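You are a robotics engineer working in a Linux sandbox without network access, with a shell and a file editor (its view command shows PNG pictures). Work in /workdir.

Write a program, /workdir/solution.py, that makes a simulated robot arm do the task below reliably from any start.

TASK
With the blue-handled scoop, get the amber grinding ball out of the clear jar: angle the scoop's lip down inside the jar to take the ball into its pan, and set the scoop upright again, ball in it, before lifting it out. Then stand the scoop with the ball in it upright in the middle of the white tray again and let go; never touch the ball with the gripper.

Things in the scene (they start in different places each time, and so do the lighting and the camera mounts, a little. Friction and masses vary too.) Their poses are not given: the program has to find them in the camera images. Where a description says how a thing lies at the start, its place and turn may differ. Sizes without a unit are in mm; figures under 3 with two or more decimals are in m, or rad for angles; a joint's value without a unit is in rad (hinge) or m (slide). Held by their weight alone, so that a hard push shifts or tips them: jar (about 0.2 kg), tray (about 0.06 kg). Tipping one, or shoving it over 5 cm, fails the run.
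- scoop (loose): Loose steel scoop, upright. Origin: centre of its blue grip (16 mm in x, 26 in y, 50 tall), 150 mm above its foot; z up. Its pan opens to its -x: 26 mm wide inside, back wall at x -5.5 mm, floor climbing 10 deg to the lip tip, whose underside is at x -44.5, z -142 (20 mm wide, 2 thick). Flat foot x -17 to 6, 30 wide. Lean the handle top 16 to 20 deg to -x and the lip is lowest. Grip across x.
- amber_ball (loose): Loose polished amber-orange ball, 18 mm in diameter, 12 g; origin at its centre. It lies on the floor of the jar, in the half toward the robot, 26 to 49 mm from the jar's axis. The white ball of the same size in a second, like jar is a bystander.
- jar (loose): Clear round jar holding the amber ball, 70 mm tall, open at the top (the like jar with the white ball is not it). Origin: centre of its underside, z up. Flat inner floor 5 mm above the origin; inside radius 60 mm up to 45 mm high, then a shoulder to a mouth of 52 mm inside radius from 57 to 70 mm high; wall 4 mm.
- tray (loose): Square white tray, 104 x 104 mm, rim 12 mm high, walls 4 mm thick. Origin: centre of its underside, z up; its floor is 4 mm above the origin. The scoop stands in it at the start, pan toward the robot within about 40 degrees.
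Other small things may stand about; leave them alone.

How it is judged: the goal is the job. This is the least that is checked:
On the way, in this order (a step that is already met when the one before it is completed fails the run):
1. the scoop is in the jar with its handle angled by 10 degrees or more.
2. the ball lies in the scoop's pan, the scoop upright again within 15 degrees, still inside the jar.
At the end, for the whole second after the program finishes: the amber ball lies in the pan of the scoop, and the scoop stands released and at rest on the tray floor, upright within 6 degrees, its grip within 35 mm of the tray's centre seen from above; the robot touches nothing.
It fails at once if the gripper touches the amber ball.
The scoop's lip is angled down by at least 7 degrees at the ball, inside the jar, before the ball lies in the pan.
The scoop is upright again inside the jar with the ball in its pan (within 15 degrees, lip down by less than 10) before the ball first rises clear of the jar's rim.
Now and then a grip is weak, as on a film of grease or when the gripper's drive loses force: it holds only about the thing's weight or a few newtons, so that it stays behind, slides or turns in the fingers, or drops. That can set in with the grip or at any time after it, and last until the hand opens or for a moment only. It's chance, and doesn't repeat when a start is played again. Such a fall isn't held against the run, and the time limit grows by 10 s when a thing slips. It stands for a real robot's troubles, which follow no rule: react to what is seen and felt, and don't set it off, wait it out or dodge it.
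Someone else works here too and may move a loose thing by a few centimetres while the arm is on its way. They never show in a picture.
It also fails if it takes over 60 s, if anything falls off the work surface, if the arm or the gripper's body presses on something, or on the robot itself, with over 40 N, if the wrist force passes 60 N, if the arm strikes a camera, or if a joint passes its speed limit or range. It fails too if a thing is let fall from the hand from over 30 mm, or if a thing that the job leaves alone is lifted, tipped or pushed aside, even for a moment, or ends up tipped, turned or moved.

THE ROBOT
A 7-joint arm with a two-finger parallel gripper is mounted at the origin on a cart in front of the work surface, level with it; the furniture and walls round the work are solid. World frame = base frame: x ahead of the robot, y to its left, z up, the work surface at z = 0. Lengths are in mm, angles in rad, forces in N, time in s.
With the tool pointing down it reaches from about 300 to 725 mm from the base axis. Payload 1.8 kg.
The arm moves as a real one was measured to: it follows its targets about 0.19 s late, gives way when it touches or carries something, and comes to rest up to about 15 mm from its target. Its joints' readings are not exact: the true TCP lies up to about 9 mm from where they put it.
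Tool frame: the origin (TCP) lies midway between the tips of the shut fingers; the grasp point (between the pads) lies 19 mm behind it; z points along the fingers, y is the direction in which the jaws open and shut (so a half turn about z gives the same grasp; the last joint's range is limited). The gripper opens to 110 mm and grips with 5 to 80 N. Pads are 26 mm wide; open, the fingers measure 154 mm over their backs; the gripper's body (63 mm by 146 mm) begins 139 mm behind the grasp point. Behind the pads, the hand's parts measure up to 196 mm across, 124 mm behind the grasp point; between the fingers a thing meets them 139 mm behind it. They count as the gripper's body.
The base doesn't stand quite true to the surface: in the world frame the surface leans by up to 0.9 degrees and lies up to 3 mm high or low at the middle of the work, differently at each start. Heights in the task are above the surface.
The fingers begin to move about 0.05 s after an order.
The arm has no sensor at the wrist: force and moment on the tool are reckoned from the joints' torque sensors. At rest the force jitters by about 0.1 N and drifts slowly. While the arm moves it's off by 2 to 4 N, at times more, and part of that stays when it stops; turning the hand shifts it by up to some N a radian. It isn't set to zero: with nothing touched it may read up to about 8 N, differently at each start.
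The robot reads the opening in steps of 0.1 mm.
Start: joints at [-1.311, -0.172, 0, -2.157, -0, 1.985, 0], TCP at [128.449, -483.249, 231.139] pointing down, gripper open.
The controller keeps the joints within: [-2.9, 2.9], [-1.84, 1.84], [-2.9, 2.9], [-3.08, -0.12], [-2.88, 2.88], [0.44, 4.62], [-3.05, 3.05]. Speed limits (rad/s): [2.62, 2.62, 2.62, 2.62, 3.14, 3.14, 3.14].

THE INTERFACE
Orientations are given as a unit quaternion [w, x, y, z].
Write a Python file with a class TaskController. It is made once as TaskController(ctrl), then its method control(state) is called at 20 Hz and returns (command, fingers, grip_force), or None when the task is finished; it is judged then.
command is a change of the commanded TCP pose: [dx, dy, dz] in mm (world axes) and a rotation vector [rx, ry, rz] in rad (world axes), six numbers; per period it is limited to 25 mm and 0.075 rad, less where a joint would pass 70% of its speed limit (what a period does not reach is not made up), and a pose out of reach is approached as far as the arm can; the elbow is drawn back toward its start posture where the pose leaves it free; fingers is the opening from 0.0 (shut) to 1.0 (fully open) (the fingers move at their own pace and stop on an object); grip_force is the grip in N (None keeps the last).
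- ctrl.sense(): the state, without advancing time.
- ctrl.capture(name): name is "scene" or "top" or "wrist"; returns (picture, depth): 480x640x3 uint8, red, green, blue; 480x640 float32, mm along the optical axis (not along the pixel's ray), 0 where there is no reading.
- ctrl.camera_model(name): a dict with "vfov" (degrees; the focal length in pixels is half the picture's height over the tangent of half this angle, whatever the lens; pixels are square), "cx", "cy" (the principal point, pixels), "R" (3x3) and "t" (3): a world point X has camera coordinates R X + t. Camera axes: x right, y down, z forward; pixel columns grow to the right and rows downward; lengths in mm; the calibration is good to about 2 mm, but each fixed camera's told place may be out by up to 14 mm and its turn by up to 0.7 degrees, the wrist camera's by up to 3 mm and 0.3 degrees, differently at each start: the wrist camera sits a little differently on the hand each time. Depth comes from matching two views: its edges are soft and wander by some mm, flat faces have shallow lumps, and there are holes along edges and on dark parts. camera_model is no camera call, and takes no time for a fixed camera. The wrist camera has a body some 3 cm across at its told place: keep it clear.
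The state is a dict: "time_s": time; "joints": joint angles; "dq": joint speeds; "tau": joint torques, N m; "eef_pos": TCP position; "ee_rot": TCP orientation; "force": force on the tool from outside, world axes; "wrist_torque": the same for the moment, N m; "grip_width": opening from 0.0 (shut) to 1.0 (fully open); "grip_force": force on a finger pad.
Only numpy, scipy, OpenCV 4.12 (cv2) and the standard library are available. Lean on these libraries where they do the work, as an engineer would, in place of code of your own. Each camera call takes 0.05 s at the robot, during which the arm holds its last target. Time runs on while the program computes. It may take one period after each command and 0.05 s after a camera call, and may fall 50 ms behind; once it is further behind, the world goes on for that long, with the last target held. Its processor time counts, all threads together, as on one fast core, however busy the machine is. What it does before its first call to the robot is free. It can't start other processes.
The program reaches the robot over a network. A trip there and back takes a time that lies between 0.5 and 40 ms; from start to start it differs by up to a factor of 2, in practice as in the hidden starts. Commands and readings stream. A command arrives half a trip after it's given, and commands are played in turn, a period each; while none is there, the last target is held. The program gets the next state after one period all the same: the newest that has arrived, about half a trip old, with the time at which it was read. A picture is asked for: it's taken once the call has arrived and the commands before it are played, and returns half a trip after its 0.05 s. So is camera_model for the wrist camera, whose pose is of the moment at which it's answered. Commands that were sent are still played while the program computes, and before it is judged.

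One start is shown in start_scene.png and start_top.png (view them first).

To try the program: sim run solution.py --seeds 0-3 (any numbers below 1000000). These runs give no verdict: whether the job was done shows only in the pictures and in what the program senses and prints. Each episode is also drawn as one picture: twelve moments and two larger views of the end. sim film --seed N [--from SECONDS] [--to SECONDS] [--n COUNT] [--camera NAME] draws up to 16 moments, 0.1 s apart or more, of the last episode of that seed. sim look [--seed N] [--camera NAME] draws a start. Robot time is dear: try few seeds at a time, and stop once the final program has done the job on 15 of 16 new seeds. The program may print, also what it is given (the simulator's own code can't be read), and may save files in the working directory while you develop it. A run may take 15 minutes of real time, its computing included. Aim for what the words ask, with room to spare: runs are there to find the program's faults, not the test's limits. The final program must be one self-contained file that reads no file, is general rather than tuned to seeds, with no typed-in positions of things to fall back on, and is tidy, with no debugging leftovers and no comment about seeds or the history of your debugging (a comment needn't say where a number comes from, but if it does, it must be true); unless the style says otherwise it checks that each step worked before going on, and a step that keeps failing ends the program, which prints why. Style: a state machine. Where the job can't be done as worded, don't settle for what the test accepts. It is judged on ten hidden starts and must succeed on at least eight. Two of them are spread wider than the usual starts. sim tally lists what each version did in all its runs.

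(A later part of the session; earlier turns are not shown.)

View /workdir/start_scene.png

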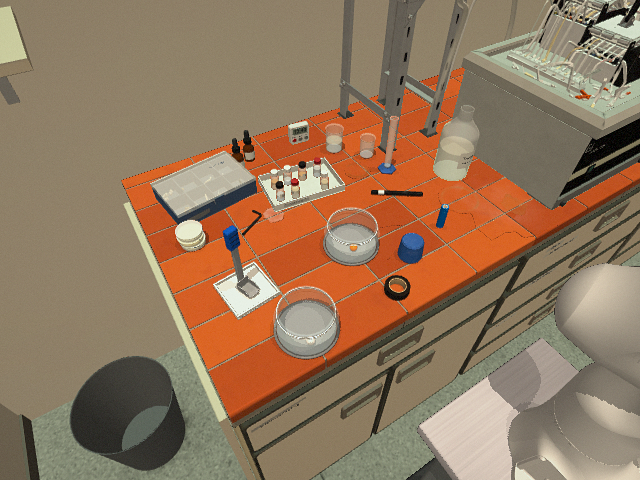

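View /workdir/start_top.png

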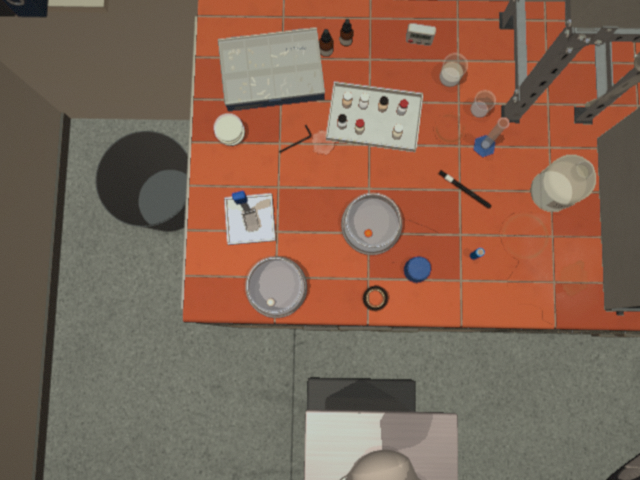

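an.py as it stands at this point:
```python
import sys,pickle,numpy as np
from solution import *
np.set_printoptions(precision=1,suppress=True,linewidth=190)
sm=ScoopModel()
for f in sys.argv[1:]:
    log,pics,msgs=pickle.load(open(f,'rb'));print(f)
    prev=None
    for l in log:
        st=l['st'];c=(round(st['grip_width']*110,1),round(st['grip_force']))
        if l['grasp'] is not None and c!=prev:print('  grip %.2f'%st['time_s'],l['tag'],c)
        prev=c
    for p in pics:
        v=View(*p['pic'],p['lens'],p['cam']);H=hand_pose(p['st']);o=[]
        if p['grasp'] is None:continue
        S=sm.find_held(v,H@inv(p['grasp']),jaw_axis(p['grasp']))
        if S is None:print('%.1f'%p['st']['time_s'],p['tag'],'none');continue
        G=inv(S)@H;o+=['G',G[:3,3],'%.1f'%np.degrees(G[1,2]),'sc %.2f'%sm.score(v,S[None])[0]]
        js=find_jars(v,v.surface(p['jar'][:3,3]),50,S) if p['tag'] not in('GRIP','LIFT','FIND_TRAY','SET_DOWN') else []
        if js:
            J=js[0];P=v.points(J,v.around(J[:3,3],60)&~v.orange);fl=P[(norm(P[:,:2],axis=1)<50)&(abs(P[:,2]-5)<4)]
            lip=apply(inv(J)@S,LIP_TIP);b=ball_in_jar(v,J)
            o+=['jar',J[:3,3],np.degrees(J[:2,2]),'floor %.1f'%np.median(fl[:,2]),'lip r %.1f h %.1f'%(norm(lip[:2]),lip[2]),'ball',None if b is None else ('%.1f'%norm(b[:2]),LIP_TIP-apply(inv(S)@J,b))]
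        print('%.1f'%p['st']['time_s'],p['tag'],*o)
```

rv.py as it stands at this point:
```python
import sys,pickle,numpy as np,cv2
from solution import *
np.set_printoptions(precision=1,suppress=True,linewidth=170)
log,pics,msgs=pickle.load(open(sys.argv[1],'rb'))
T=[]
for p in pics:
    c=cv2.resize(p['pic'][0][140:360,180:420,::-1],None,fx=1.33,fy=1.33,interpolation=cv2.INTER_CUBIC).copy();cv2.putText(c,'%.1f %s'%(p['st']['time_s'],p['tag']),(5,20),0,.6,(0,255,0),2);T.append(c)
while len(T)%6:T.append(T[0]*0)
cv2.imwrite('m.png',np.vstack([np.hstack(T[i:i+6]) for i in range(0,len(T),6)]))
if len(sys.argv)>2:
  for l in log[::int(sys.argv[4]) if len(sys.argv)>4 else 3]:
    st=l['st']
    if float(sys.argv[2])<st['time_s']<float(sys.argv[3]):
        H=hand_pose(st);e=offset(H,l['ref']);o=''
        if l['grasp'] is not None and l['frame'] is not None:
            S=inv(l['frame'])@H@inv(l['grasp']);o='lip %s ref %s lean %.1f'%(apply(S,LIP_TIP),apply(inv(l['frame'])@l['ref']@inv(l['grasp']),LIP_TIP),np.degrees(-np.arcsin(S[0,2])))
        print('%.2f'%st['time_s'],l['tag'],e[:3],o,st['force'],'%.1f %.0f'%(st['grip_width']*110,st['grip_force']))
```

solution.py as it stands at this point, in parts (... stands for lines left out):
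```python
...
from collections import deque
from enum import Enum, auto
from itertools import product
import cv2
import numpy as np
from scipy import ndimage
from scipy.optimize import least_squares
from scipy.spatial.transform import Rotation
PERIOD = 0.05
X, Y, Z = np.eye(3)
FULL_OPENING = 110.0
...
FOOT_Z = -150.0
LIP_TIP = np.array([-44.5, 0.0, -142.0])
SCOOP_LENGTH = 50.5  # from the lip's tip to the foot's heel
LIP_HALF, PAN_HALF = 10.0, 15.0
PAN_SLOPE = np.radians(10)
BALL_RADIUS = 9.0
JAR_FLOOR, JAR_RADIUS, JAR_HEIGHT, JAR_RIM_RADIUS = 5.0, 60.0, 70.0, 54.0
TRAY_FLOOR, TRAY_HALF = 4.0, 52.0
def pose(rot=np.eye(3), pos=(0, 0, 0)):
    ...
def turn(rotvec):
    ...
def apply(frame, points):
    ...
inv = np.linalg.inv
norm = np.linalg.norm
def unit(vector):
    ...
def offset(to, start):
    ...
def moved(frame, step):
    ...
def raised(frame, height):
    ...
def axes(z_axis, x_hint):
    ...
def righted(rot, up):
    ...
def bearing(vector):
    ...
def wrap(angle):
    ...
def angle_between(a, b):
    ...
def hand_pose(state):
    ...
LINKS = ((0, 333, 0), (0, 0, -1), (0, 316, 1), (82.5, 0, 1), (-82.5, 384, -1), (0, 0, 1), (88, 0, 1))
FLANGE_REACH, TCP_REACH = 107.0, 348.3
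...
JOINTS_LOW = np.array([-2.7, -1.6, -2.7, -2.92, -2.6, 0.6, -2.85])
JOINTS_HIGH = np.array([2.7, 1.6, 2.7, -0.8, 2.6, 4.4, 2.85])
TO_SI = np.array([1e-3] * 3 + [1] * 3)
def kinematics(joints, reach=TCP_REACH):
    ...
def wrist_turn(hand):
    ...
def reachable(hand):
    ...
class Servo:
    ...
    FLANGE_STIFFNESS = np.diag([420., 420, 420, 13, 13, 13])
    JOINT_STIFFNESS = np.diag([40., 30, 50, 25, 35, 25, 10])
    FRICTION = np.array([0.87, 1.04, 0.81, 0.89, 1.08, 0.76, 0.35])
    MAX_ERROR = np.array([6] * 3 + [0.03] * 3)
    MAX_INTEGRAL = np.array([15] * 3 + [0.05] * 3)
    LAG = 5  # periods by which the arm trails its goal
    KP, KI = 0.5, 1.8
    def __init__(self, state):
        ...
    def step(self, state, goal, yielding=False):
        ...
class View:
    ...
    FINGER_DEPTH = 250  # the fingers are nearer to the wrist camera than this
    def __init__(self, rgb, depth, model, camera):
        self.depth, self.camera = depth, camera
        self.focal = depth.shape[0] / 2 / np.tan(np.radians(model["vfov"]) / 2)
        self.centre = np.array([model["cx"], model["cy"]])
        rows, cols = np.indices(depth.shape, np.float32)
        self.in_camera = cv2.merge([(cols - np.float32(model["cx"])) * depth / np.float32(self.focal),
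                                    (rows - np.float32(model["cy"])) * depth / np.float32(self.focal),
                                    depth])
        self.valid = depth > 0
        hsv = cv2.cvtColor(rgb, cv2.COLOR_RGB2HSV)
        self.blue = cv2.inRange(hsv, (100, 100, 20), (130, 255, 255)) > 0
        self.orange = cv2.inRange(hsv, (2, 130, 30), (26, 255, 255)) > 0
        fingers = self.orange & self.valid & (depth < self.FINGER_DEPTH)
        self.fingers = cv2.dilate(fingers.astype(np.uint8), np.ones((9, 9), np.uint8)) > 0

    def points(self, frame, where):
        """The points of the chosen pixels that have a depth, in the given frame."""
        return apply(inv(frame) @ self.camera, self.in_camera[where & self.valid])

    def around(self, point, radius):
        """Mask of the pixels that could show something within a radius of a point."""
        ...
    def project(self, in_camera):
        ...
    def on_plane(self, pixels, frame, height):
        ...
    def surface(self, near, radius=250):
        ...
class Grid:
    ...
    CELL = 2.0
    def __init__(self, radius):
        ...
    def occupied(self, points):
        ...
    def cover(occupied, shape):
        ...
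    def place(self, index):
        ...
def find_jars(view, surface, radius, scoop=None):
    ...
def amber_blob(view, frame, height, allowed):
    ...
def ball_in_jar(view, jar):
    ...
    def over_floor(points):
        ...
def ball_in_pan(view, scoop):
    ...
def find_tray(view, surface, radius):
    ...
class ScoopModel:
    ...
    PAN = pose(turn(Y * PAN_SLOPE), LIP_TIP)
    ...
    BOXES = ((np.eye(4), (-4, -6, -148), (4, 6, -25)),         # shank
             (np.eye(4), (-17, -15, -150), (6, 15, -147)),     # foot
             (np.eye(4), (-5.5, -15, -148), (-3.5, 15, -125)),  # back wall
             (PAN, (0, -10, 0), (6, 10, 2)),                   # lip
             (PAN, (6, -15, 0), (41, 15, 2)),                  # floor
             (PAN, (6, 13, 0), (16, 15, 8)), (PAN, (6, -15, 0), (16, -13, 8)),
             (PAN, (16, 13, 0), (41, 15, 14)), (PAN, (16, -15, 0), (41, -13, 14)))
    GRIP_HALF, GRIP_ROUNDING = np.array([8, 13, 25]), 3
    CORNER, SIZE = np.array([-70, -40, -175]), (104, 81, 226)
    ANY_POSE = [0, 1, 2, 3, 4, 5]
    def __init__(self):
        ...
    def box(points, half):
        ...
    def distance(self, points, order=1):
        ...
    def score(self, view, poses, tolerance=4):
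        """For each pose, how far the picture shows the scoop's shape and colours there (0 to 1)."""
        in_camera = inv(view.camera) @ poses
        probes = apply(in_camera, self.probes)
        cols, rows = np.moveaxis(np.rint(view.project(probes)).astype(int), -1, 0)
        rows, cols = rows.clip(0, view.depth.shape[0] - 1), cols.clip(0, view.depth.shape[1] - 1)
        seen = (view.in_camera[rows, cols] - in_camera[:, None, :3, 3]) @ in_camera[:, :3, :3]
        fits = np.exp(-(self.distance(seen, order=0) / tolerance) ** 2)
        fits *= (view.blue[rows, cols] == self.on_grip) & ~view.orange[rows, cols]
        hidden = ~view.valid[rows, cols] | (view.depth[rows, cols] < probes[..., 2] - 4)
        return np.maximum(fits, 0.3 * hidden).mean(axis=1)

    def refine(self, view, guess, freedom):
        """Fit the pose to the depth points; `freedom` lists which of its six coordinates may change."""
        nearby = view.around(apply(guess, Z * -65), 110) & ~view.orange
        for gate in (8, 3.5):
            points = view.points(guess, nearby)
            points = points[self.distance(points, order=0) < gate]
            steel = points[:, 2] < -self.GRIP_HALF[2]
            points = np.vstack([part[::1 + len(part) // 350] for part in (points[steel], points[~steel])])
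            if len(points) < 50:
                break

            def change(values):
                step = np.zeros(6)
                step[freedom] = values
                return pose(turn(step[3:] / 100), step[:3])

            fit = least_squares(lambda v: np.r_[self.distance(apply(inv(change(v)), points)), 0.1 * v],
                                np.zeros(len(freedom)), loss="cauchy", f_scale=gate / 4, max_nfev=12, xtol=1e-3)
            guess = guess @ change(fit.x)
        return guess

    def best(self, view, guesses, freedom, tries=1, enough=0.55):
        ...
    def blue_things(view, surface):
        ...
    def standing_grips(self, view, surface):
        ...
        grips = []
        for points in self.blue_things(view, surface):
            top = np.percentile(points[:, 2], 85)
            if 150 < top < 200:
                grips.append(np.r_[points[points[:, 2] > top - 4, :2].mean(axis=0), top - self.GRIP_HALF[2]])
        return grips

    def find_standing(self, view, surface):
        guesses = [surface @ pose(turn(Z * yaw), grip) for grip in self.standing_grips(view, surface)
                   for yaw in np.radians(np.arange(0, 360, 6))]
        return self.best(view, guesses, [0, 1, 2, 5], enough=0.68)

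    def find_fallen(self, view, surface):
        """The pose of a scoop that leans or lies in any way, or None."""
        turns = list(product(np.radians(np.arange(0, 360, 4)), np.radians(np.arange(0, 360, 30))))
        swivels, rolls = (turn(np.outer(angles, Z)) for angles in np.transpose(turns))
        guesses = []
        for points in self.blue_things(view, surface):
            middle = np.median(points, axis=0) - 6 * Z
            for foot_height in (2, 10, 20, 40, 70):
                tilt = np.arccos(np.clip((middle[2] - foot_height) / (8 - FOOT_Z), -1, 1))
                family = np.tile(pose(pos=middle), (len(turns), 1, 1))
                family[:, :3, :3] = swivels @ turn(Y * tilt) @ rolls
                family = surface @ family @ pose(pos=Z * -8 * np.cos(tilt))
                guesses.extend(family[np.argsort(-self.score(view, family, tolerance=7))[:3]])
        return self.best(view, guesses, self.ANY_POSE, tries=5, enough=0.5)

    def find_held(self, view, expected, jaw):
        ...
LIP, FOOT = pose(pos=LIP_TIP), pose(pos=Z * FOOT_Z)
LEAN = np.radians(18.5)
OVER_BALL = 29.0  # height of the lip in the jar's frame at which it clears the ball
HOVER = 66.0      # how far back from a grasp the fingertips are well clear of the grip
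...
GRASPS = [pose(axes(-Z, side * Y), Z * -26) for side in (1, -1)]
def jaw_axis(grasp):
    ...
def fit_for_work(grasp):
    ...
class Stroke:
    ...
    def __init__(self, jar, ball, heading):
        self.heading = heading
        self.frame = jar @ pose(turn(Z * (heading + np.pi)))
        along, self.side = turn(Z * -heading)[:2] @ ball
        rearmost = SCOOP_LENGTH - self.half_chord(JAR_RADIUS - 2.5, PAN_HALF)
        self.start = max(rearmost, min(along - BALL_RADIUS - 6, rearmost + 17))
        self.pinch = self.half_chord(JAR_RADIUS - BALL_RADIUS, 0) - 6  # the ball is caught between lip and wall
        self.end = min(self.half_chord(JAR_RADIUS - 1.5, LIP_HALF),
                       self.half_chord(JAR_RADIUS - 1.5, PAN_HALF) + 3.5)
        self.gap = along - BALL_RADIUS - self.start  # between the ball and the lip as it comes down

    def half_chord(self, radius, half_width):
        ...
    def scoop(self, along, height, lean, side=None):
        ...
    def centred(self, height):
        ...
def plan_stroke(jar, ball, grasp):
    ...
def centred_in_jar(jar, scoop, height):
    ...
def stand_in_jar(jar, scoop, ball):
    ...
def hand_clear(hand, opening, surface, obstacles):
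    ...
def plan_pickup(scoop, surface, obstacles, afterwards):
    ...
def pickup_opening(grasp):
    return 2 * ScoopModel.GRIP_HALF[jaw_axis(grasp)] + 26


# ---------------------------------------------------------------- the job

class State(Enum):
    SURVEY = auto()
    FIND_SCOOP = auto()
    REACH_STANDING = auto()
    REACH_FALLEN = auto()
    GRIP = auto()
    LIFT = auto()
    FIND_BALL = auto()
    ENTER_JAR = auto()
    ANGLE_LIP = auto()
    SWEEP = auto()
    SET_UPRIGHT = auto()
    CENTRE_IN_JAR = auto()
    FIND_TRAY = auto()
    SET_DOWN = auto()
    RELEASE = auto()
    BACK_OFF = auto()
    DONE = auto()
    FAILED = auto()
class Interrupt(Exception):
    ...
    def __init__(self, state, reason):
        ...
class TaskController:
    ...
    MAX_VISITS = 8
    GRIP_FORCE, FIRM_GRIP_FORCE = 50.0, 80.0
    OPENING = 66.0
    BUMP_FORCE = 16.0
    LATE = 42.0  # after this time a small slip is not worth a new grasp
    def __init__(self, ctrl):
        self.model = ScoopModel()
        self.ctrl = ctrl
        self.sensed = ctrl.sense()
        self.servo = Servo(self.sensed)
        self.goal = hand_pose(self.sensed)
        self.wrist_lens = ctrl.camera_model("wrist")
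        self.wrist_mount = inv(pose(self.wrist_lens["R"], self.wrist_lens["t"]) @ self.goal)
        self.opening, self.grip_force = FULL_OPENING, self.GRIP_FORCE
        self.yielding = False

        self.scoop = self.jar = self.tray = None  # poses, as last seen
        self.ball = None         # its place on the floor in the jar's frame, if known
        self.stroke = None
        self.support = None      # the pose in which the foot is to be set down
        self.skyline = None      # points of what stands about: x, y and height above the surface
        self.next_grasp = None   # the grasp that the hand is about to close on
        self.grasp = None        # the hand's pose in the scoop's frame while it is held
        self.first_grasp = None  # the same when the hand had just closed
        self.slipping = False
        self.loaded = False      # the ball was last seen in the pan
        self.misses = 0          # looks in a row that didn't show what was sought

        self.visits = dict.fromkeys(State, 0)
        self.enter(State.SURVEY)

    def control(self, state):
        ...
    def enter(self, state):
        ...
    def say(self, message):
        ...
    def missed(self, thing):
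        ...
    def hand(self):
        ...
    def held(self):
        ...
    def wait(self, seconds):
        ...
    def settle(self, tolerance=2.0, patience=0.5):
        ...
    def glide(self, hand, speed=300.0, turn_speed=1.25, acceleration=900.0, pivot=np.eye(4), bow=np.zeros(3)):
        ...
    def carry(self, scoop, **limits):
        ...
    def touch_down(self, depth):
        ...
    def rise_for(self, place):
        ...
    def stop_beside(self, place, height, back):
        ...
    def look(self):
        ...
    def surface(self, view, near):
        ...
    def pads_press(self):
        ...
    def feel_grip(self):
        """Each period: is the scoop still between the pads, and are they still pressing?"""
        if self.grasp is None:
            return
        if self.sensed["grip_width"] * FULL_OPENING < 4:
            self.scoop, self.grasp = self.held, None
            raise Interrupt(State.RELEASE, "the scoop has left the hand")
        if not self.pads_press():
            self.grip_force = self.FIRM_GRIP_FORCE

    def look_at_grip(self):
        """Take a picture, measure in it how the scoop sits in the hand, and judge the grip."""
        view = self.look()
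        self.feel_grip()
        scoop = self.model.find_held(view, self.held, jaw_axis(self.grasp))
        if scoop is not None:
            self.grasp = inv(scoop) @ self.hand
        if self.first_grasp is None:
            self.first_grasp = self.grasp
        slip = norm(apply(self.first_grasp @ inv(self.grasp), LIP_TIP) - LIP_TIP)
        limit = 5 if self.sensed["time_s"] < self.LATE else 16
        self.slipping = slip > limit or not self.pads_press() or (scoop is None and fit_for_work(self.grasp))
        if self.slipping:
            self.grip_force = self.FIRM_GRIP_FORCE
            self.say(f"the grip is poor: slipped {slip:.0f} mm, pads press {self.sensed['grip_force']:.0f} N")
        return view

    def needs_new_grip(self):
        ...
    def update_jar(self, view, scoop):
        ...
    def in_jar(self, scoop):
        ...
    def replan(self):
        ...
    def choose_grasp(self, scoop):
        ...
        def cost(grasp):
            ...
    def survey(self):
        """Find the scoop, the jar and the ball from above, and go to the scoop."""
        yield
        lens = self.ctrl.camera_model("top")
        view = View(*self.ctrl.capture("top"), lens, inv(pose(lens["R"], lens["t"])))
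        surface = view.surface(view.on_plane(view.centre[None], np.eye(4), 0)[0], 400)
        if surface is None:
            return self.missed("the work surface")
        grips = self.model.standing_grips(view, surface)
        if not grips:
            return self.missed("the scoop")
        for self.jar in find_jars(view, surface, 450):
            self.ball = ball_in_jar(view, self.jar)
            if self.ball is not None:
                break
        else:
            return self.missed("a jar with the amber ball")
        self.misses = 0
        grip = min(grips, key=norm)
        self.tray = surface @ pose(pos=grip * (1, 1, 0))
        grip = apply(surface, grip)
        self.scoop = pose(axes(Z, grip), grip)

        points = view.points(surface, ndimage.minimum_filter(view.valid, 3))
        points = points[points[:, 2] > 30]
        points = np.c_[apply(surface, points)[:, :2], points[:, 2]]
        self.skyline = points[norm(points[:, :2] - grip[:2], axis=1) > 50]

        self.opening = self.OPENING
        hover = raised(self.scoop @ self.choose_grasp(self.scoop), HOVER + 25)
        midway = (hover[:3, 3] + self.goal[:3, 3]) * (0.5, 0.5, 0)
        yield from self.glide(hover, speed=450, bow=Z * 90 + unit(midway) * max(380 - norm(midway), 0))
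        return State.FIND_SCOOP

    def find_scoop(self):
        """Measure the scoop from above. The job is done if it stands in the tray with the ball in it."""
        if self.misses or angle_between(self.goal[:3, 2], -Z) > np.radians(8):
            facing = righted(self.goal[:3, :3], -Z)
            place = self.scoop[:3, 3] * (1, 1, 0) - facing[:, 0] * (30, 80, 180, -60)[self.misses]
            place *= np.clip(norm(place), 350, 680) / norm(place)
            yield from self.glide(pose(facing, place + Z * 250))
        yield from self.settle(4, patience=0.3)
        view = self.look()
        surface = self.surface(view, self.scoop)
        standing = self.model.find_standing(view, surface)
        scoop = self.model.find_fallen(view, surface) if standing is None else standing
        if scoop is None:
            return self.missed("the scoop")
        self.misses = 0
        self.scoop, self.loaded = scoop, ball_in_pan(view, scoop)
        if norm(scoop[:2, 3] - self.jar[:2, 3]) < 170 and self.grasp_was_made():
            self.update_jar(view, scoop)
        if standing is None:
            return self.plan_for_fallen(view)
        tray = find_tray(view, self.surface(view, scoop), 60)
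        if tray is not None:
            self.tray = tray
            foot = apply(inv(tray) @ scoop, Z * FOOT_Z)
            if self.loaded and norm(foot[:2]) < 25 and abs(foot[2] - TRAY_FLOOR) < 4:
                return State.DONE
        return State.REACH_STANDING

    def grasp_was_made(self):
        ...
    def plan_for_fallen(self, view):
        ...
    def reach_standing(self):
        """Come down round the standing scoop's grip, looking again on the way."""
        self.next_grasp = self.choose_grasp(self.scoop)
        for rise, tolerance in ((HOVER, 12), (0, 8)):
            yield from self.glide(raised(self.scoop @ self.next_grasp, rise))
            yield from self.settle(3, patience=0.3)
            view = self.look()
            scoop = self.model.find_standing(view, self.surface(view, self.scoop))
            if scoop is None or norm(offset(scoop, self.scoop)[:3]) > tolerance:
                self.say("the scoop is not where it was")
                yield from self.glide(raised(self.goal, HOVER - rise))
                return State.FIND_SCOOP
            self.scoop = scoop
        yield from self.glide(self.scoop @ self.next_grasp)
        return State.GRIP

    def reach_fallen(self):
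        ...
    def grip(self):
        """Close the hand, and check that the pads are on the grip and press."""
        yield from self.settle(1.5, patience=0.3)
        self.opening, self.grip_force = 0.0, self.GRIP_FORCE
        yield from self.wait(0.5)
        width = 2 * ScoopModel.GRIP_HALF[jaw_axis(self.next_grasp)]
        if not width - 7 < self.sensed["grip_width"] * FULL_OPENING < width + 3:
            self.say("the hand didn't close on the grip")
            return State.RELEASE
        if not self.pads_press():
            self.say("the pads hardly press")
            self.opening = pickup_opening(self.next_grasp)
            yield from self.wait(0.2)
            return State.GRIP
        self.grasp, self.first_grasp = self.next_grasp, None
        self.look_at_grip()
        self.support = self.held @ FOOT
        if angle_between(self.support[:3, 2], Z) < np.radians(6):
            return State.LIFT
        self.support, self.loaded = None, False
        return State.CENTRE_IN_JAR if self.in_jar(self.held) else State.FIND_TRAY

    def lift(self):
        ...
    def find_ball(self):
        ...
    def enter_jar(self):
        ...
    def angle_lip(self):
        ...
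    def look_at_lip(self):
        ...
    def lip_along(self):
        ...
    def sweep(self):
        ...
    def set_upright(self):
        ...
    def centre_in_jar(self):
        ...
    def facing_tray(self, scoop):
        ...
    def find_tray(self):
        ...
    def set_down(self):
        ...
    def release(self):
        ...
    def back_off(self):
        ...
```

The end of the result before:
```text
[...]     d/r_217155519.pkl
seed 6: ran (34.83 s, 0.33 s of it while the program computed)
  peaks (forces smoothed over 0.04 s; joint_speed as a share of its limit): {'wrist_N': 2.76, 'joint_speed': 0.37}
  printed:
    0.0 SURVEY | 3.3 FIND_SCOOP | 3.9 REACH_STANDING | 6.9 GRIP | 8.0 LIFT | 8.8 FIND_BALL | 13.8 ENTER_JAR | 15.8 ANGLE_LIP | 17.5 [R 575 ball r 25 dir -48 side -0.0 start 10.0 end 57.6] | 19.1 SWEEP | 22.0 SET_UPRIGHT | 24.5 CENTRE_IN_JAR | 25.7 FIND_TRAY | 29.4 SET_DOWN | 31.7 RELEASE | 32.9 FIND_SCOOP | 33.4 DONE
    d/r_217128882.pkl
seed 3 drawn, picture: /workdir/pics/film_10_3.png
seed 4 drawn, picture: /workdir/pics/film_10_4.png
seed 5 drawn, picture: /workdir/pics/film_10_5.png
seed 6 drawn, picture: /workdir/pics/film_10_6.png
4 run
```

```bash
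cd /workdir; export OMP_NUM_THREADS=1; python3 an.py d/r_217146408.pkl d/r_217125331.pkl d/r_217155519.pkl d/r_217128882.pkl; python3 rv.py d/r_217155519.pkl
```

View /workdir/m.png

```text
d/r_217146408.pkl
  grip 10.77 FIND_BALL (15.1, 17)
  grip 10.82 FIND_BALL (15.4, 11)
  grip 10.87 FIND_BALL (15.4, 10)
  grip 10.92 FIND_BALL (13.0, 80)
  grip 29.83 SWEEP (14.1, 49)
8.3 GRIP G [  0.3  -0.4 -25.1] -0.9 sc 0.82
9.1 LIFT G [  0.3  -0.4 -25.1] -1.0 sc 0.82
10.0 FIND_BALL G [  0.3  -0.3 -25.2] -0.8 sc 0.80 jar [596.6 192.    7. ] [-1.6  1. ] floor 5.4 lip r 180.4 h 97.7 ball ('34.3', array([ -29.1, -189.7,   87. ]))
11.5 FIND_BALL G [  0.3  -0.4 -19.9] -1.2 sc 0.79 jar [599.2 193.1   4.2] [-1.8  0.8] floor 5.3 lip r 81.5 h 100.5 ball ('33.8', array([-19.8, -61.8,  86.3]))
12.8 ENTER_JAR G [  0.3  -0.4 -19.9] -1.2 sc 0.80 jar [600.1 195.5   5.2] [-1.9  0.7] floor 5.5 lip r 22.1 h 100.3 ball ('34.7', array([12.6, -1.6, 86.3]))
14.3 CENTRE_IN_JAR G [  0.3  -0.5 -19.9] -1.1 sc 0.83 jar [598.9 197.2   4.7] [-1.8  0.5] floor 5.5 lip r 23.3 h 36.9 ball ('34.9', array([11.7, -0.8, 22.9]))
15.3 SET_DOWN G [  0.3  -0.6 -20. ] -1.2 sc 0.83
22.2 GRIP G [  0.3   0.5 -25.2] -0.9 sc 0.86
23.1 LIFT G [  0.3   0.5 -25.4] -1.0 sc 0.85
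23.9 CENTRE_IN_JAR G [  0.3   0.6 -25.3] -1.0 sc 0.86 jar [598.8 197.    4.6] [-1.8  0.6] floor 5.5 lip r 24.9 h 36.5 ball ('34.7', array([ 9.5, -6.1, 22.4]))
25.6 ANGLE_LIP G [  0.4   0.7 -25.3] -0.9 sc 0.85 jar [597.2 203.7   6.3] [-2.   0.1] floor 5.5 lip r 10.3 h 26.7 ball ('32.7', array([28.1, -7.4,  3.8]))
28.7 SWEEP G [  0.3   0.4 -25.4] -0.8 sc 0.81 jar [596.4 205.4   6.5] [-2. -0.] floor 5.5 lip r 37.4 h 5.7 ball ('39.6', array([-0.6,  1.7, -8.6]))
30.3 SWEEP G [  0.3   0.6 -25.3] -0.9 sc 0.74 jar [596.5 205.6   6.8] [-1.9 -0. ] floor 5.5 lip r 56.6 h 5.6 ball ('51.3', array([-7.9, -3.7, -6.3]))
33.9 CENTRE_IN_JAR G [  0.3   0.6 -25.3] -0.8 sc 0.79 jar [595.8 198.    4.6] [-1.8  0.6] floor 5.5 lip r 29.5 h 39.7 ball ('3.8', array([-27.6,   3.4,  25.6]))
34.9 FIND_TRAY G [  0.3   0.5 -25.4] -0.9 sc 0.77
36.0 FIND_TRAY G [  0.3   0.4 -25.3] -0.8 sc 0.77
38.0 SET_DOWN G [  0.3   0.3 -25.2] -0.9 sc 0.77
d/r_217125331.pkl
8.0 GRIP G [ -0.4  -1.1 -26.5] 0.7 sc 0.82
8.9 LIFT G [ -0.4  -1.2 -26.4] 0.4 sc 0.83
9.6 FIND_BALL G [ -0.4  -1.3 -26.4] 0.3 sc 0.84 jar [571.8 -10.5  14.9] [-0.6  1. ] floor 5.5 lip r 156.0 h 76.1 ball ('12.8', array([155.6,   0.4,  61.8]))
11.7 FIND_BALL G [ -0.4  -1.1 -26.6] 0.3 sc 0.81 jar [567.3 -14.8   7.7] [-0.3  1.2] floor 5.4 lip r 93.7 h 86.4 ball ('11.8', array([-54.6,  66.5,  69.8]))
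13.0 ENTER_JAR G [ -0.4  -1.2 -26.4] 0.3 sc 0.84 jar [566.8 -17.1   6.4] [-0.3  1.3] floor 5.3 lip r 25.8 h 102.1 ball ('12.6', array([-12.9,   4.9,  88.1]))
15.6 ANGLE_LIP G [ -0.4  -1.1 -26.6] 0.3 sc 0.84 jar [566.  -10.1   7.1] [-0.3  0.8] floor 5.5 lip r 7.8 h 29.0 ball ('11.3', array([17.7, -7.8,  9.8]))
19.4 SWEEP G [ -0.4  -1.2 -26.5] 0.2 sc 0.79 jar [565.4  -7.9   7.5] [-0.3  0.8] floor 5.4 lip r 39.6 h 5.3 ball ('48.1', array([  5.4,  -0.7, -11. ]))
20.8 SWEEP G [ -0.3  -1.1 -26.5] 0.4 sc 0.65 jar [562.6  -7.    7.7] [-0.3  0.8] floor 5.3 lip r 55.3 h 5.2 ball ('48.8', array([-9.1,  1.2, -6.2]))
24.4 CENTRE_IN_JAR G [ -0.4  -1.2 -26.5] 0.1 sc 0.79 jar [564.2 -14.2   6.2] [-0.3  1.2] floor 5.4 lip r 27.8 h 38.3 ball ('10.0', array([-29.8,  -2.7,  24.3]))
25.4 FIND_TRAY G [ -0.4  -1.2 -26.5] -0.0 sc 0.79
27.5 FIND_TRAY G [ -0.4  -1.1 -26.7] 0.1 sc 0.78
29.5 SET_DOWN G [ -0.4  -1.1 -26.3] 0.1 sc 0.77
d/r_217155519.pkl
  grip 19.20 ANGLE_LIP (13.9, 50)
  grip 19.30 SWEEP (13.8, 50)
  grip 19.40 SWEEP (13.9, 50)
  grip 19.55 SWEEP (13.8, 50)
9.1 GRIP G [ -0.2   0.4 -26.8] -0.9 sc 0.76
10.0 LIFT G [ -0.2   0.6 -26.9] -0.7 sc 0.78
10.8 FIND_BALL G [ -0.2   0.5 -26.9] -0.6 sc 0.79
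12.9 FIND_BALL G [ -0.2   0.5 -26.9] -0.6 sc 0.78 jar [449.  172.    4.7] [-1.1  0.2] floor 5.4 lip r 86.0 h 98.8 ball ('29.4', array([-28.3, -65.9,  83.2]))
14.2 ENTER_JAR G [ -0.2   0.4 -27.1] -0.5 sc 0.79 jar [450.2 172.9   5. ] [-1.2  0.2] floor 5.4 lip r 25.2 h 102.0 ball ('30.5', array([ 5.3, -1.1, 88. ]))
16.8 ANGLE_LIP G [ -0.3   0.6 -27.1] -0.6 sc 0.78 jar [448.1 181.7   6. ] [-1.3 -0.3] floor 5.4 lip r 6.2 h 27.8 ball ('28.2', array([26.9, -3.6,  5.4]))
17.7 ANGLE_LIP G [ -0.2   0.5 -27. ] -0.6 sc 0.81 jar [448.2 181.7   6. ] [-1.3 -0.4] floor 5.4 lip r 11.4 h 29.0 ball ('28.1', array([20.5,  0.1,  9. ]))
20.8 SWEEP G [ -0.2   0.4 -27.1] -0.8 sc 0.79 jar [447.4 182.6   6.1] [-1.3 -0.5] floor 5.5 lip r 37.8 h 4.9 ball ('40.3', array([-0.5,  1.9, -9.5]))
22.3 SWEEP G [ -0.2   0.5 -26.8] -0.5 sc 0.70 jar [447.1 183.2   6.5] [-1.3 -0.5] floor 5.4 lip r 56.7 h 4.7 ball ('50.4', array([-8.9, -2.7, -6.8]))
25.7 CENTRE_IN_JAR G [ -0.2   0.5 -27. ] -0.6 sc 0.73 jar [447.2 176.6   3.7] [-1.   0.1] floor 5.4 lip r 30.2 h 41.2 ball ('2.5', array([-27.5,   5. ,  27. ]))
26.7 FIND_TRAY G [ -0.2   0.4 -26.9] -0.5 sc 0.69
28.7 FIND_TRAY G [ -0.2   0.4 -26.9] -0.6 sc 0.70
30.7 SET_DOWN G [ -0.2   0.5 -26.9] -0.7 sc 0.74
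41.0 GRIP G [  0.9   4.8 -26.6] 0.3 sc 0.76
41.8 LIFT G [  0.9   4.7 -26.7] 0.3 sc 0.76
42.9 FIND_TRAY G [  0.9   5.  -26.8] 0.5 sc 0.76
44.1 FIND_TRAY G [  0.8   4.9 -26.8] 0.5 sc 0.76
46.1 SET_DOWN G [  0.9   4.9 -26.6] 0.6 sc 0.76
d/r_217128882.pkl
8.0 GRIP G [  0.6   0.5 -26.5] 0.7 sc 0.84
8.8 LIFT G [  0.6   0.4 -26.6] 0.7 sc 0.85
9.7 FIND_BALL G [  0.6   0.5 -26.6] 0.9 sc 0.84 jar [465.5 334.6  11.1] [-0.7  0.6] floor 5.5 lip r 165.8 h 100.6 ball ('24.3', array([ 103.6, -105.3,   85.9]))
13.8 FIND_BALL G [  0.5   0.4 -26.7] 1.1 sc 0.81 jar [467.  336.1   9.2] [-0.6  0.6] floor 5.3 lip r 65.6 h 105.9 ball ('26.0', array([-1.6, 56.9, 92.3]))
15.0 ENTER_JAR G [  0.6   0.4 -26.7] 0.8 sc 0.83 jar [467.4 338.6  10.5] [-0.7  0.4] floor 5.3 lip r 28.8 h 100.2 ball ('25.8', array([-2.9,  4.8, 86.1]))
17.5 ANGLE_LIP G [  0.6   0.3 -26.6] 0.9 sc 0.83 jar [466.5 335.3   7.4] [-0.5  0.8] floor 5.4 lip r 14.9 h 32.2 ball ('25.0', array([16.5, -6.8, 13.6]))
20.7 SWEEP G [  0.6   0.4 -26.6] 0.9 sc 0.77 jar [466.8 335.4   6.9] [-0.5  0.8] floor 5.5 lip r 39.1 h 5.8 ball ('47.7', array([  5.5,   0.5, -10.4]))
22.0 SWEEP G [  0.6   0.3 -26.7] 0.7 sc 0.65 jar [466.7 335.4   6.6] [-0.5  0.8] floor 5.4 lip r 56.5 h 5.8 ball ('48.4', array([-10.3,  -2.9,  -5.2]))
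25.7 CENTRE_IN_JAR G [  0.6   0.3 -26.6] 0.7 sc 0.77 jar [468.6 339.6  10. ] [-0.6  0.4] floor 5.4 lip r 24.9 h 33.9 ball ('11.1', array([-30.4,  -2.9,  19.9]))
26.7 FIND_TRAY G [  0.6   0.4 -26.6] 0.7 sc 0.77
28.9 FIND_TRAY G [  0.6   0.5 -26.6] 0.9 sc 0.77
30.8 SET_DOWN G [  0.6   0.4 -26.7] 0.9 sc 0.78
```

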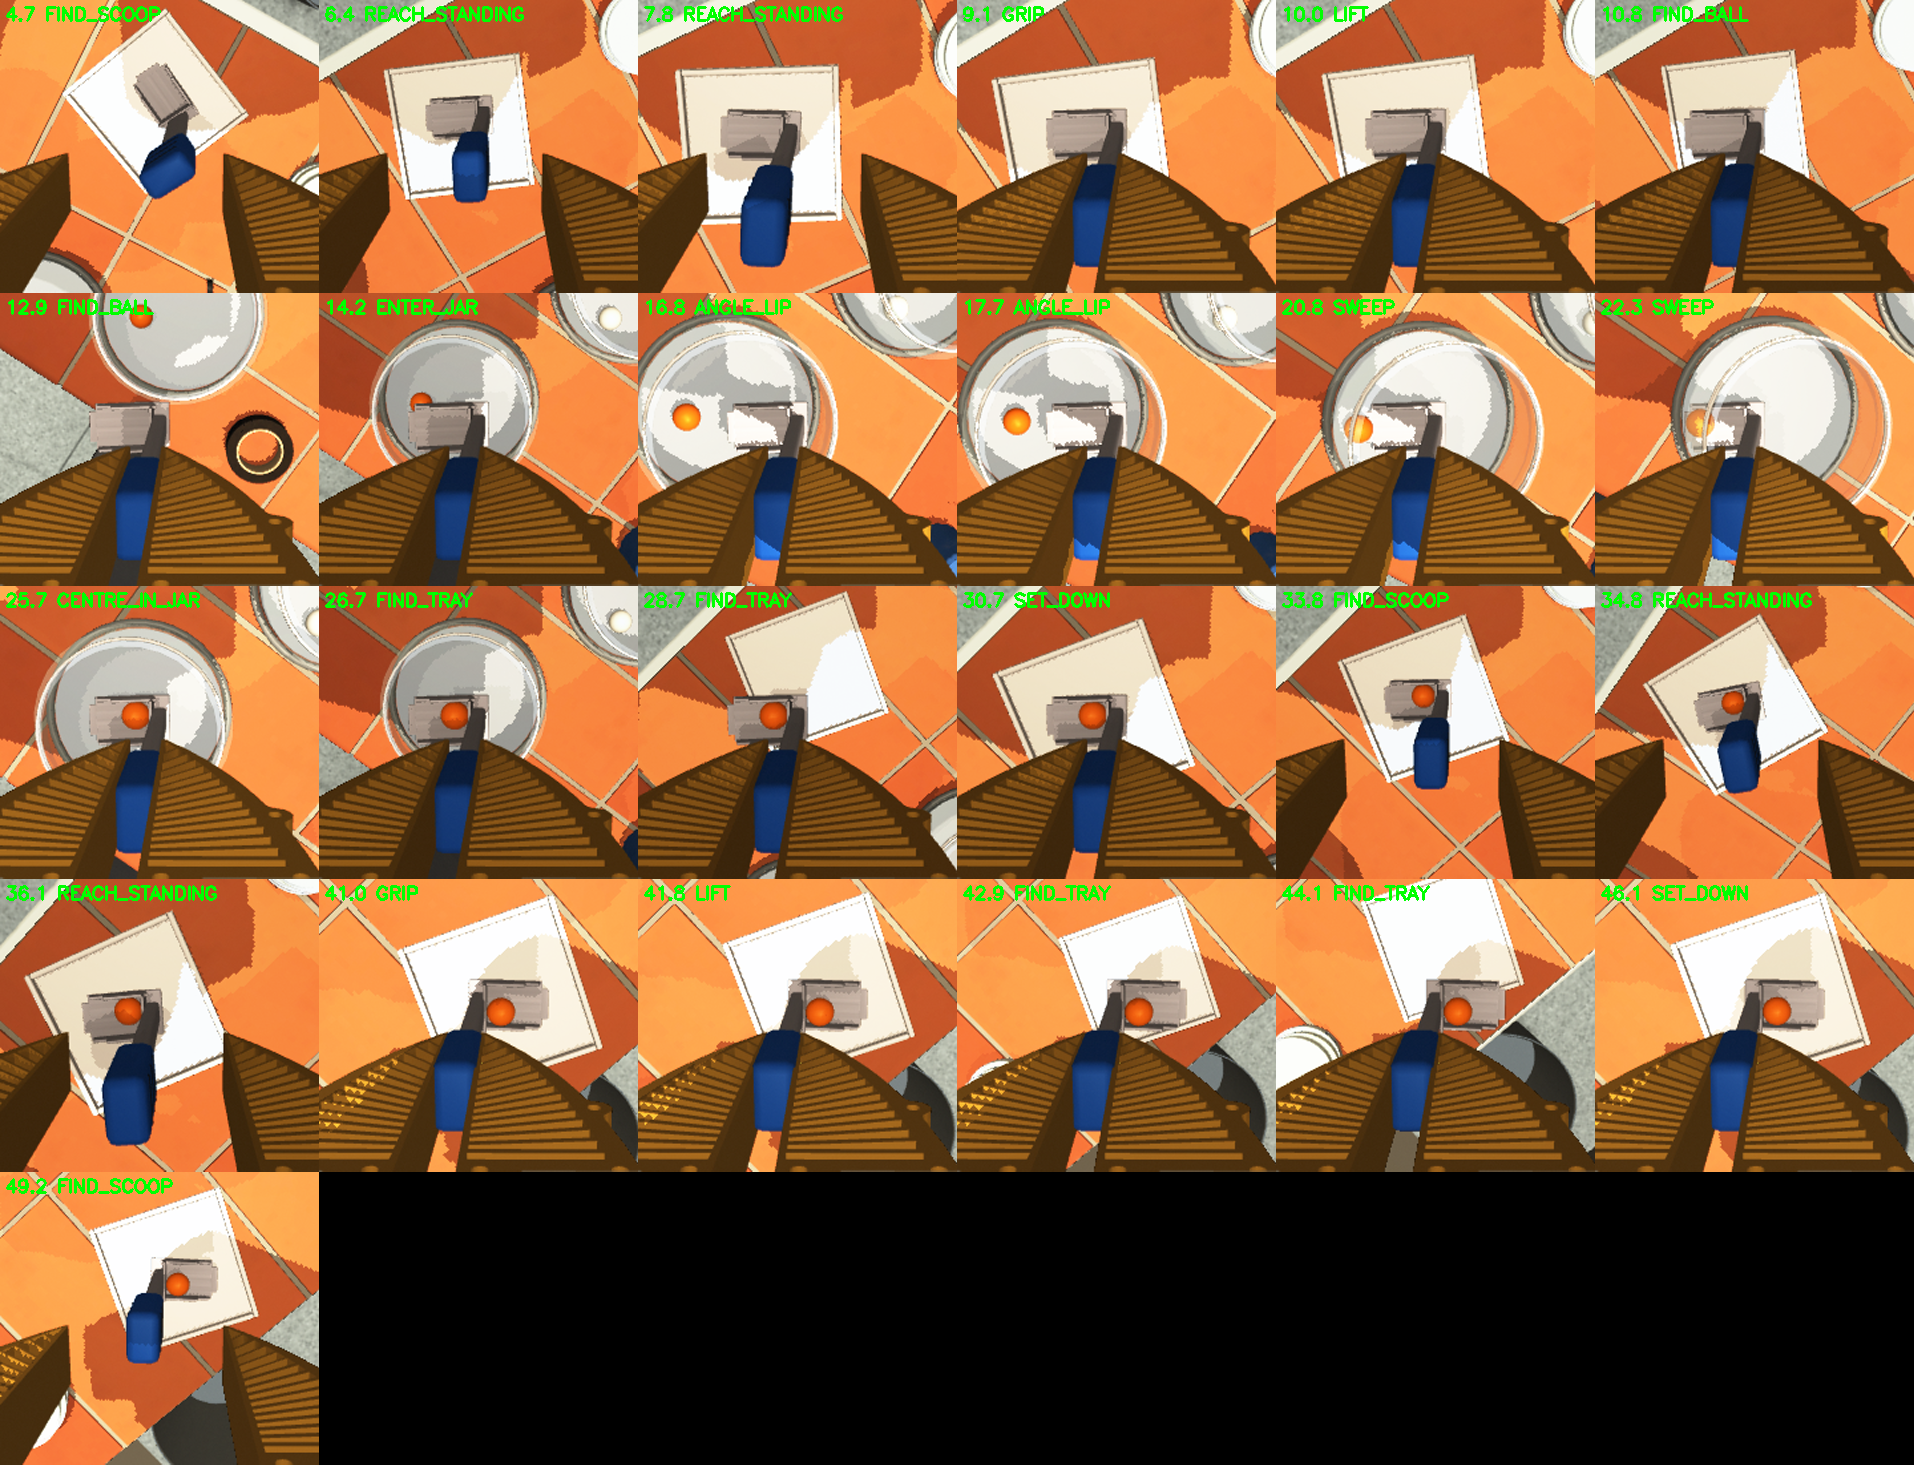

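```bash
cd /workdir; export OMP_NUM_THREADS=1 OPENBLAS_NUM_THREADS=1; cat > ed.py <<'E'
class Ed:
    def __init__(s,f='solution.py'): s.f=f; s.s=open(f).read()
    def __call__(s,a,b):
        assert s.s.count(a)==1,(s.s.count(a),a); s.s=s.s.replace(a,b); open(s.f,'w').write(s.s)
E
rm p_a.py p_b.py
cat > ts.py <<'E'
import glob,pickle,numpy as np
from solution import *
np.set_printoptions(precision=1,suppress=True,linewidth=190)
sm=ScoopModel()
for f in sorted(glob.glob('d/r_*.pkl')):
    log,pics,msgs=pickle.load(open(f,'rb'));o=[]
    for p in pics:
        if p['tag'] not in ('FIND_SCOOP','REACH_STANDING') :continue
        v=View(*p['pic'],p['lens'],p['cam']);F=v.surface(p['scoop'][:3,3]);S=sm.find_standing(v,F)
        o.append('%.0fs '%p['st']['time_s']+('None' if S is None else '%.0f %.2f z%.0f %s'%(np.degrees(bearing(S[:3,0])),sm.score(v,S[None])[0],(inv(F)@S)[2,3],'B' if ball_in_pan(v,S) else '')))
    print(f[4:-4],' | '.join(o))
E
python3 ts.py
python3 - <<'E'
from ed import Ed
r=Ed()
r('''        self.fingers = cv2.dilate(fingers.astype(np.uint8), np.ones((9, 9), np.uint8)) > 0
''','''        self.fingers = cv2.dilate(fingers.astype(np.uint8), np.ones((9, 9), np.uint8)) > 0
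        self.background = self.orange  # pixels that can't show the scoop

    def discount_floors(self, surface):
        """Add all that lies no higher than the jar's or the tray's floor to the background."""
        heights = cv2.transform(self.in_camera, (inv(surface) @ self.camera)[2:3])
        self.background = self.orange | (heights < JAR_FLOOR + 1.8)
''')
r("== self.on_grip) & ~view.orange[rows, cols]","== self.on_grip) & ~view.background[rows, cols]")
r("Z * -65), 110) & ~view.orange","Z * -65), 110) & ~view.background")
r('''    def find_standing(self, view, surface):
''','''    def find_standing(self, view, surface):
        """The pose of a scoop that stands upright, or None."""
        view.discount_floors(surface)
''')
r("[0, 1, 2, 5], enough=0.68)","[0, 1, 2, 5], tries=2, enough=0.58)")
r('''or lies in any way, or None."""
''','''or lies in any way, or None."""
        view.discount_floors(surface)
''')
r('''        view = self.look()
        near = [''','''        view = self.look()
        view.discount_floors(self.surface(view, self.scoop))
        near = [''')
r('''self.half_chord(JAR_RADIUS - 1.5, LIP_HALF),
                       self.half_chord(JAR_RADIUS - 1.5, PAN_HALF)''','''self.half_chord(JAR_RADIUS - 2, LIP_HALF),
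                       self.half_chord(JAR_RADIUS - 2, PAN_HALF)''')
r('''        if not self.pads_press():
            self.grip_force = self.FIRM_GRIP_FORCE
''','''        if not self.pads_press():
            # A slip that goes with a loss of force is over once the force is back.
            self.grip_force, self.first_grasp = self.FIRM_GRIP_FORCE, None
''')
r('''# the same when the hand had just closed''','''# the same when first seen after the pads began to press''')
r('''            if scoop is None or norm(offset(scoop, self.scoop)[:3]) > tolerance:''','''            if scoop is None or norm(offset(scoop, self.scoop) * (1, 1, 1, 25, 25, 25)) > tolerance:''')
r("((HOVER, 12), (0, 8))","((HOVER, 14), (0, 10))")
E
python3 ts.py
```

```text
216625906 4s -17 0.86 z154  | 33s -2 0.82 z154 B
216643569 4s -0 0.79 z154  | 35s 150 0.79 z154 B
217125331 4s 80 0.90 z154  | 5s 87 0.88 z154  | 7s 87 0.90 z154  | 32s -5 0.78 z154 B
217128882 4s -5 0.84 z155  | 5s -5 0.86 z154  | 7s -5 0.89 z154  | 33s 152 0.79 z154 B
217146408 4s -1 0.79 z155  | 5s 6 0.81 z155  | 7s -1 0.91 z155  | 18s -30 0.83 z156  | 19s -42 0.82 z156  | 21s -25 0.89 z156  | 41s -36 0.81 z156 B
217155519 5s -30 0.87 z154  | 6s -25 0.82 z154  | 8s -30 0.89 z154  | 34s 126 0.73 z153  | 35s 134 0.79 z153  | 36s -42 0.79 z154 B | 49s -45 0.80 z154 B
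216625906 4s -20 0.85 z154  | 33s -7 0.80 z154 B
216643569 4s -6 0.78 z154  | 35s 151 0.80 z154 B
217125331 4s 84 0.92 z154  | 5s 84 0.89 z154  | 7s 84 0.90 z154  | 32s 4 0.80 z154 B
217128882 4s -9 0.83 z155  | 5s -5 0.85 z154  | 7s -8 0.89 z154  | 33s 146 0.81 z155 B
217146408 4s -2 0.80 z155  | 5s -5 0.84 z155  | 7s -1 0.91 z154  | 18s -32 0.84 z156  | 19s -35 0.83 z156  | 21s -31 0.90 z156  | 41s -33 0.79 z155 B
217155519 5s -31 0.89 z154  | 6s -26 0.81 z154  | 8s -23 0.88 z154  | 34s -43 0.78 z154 B | 35s -42 0.77 z154 B | 36s -36 0.82 z154 B | 49s -47 0.80 z154 B
```

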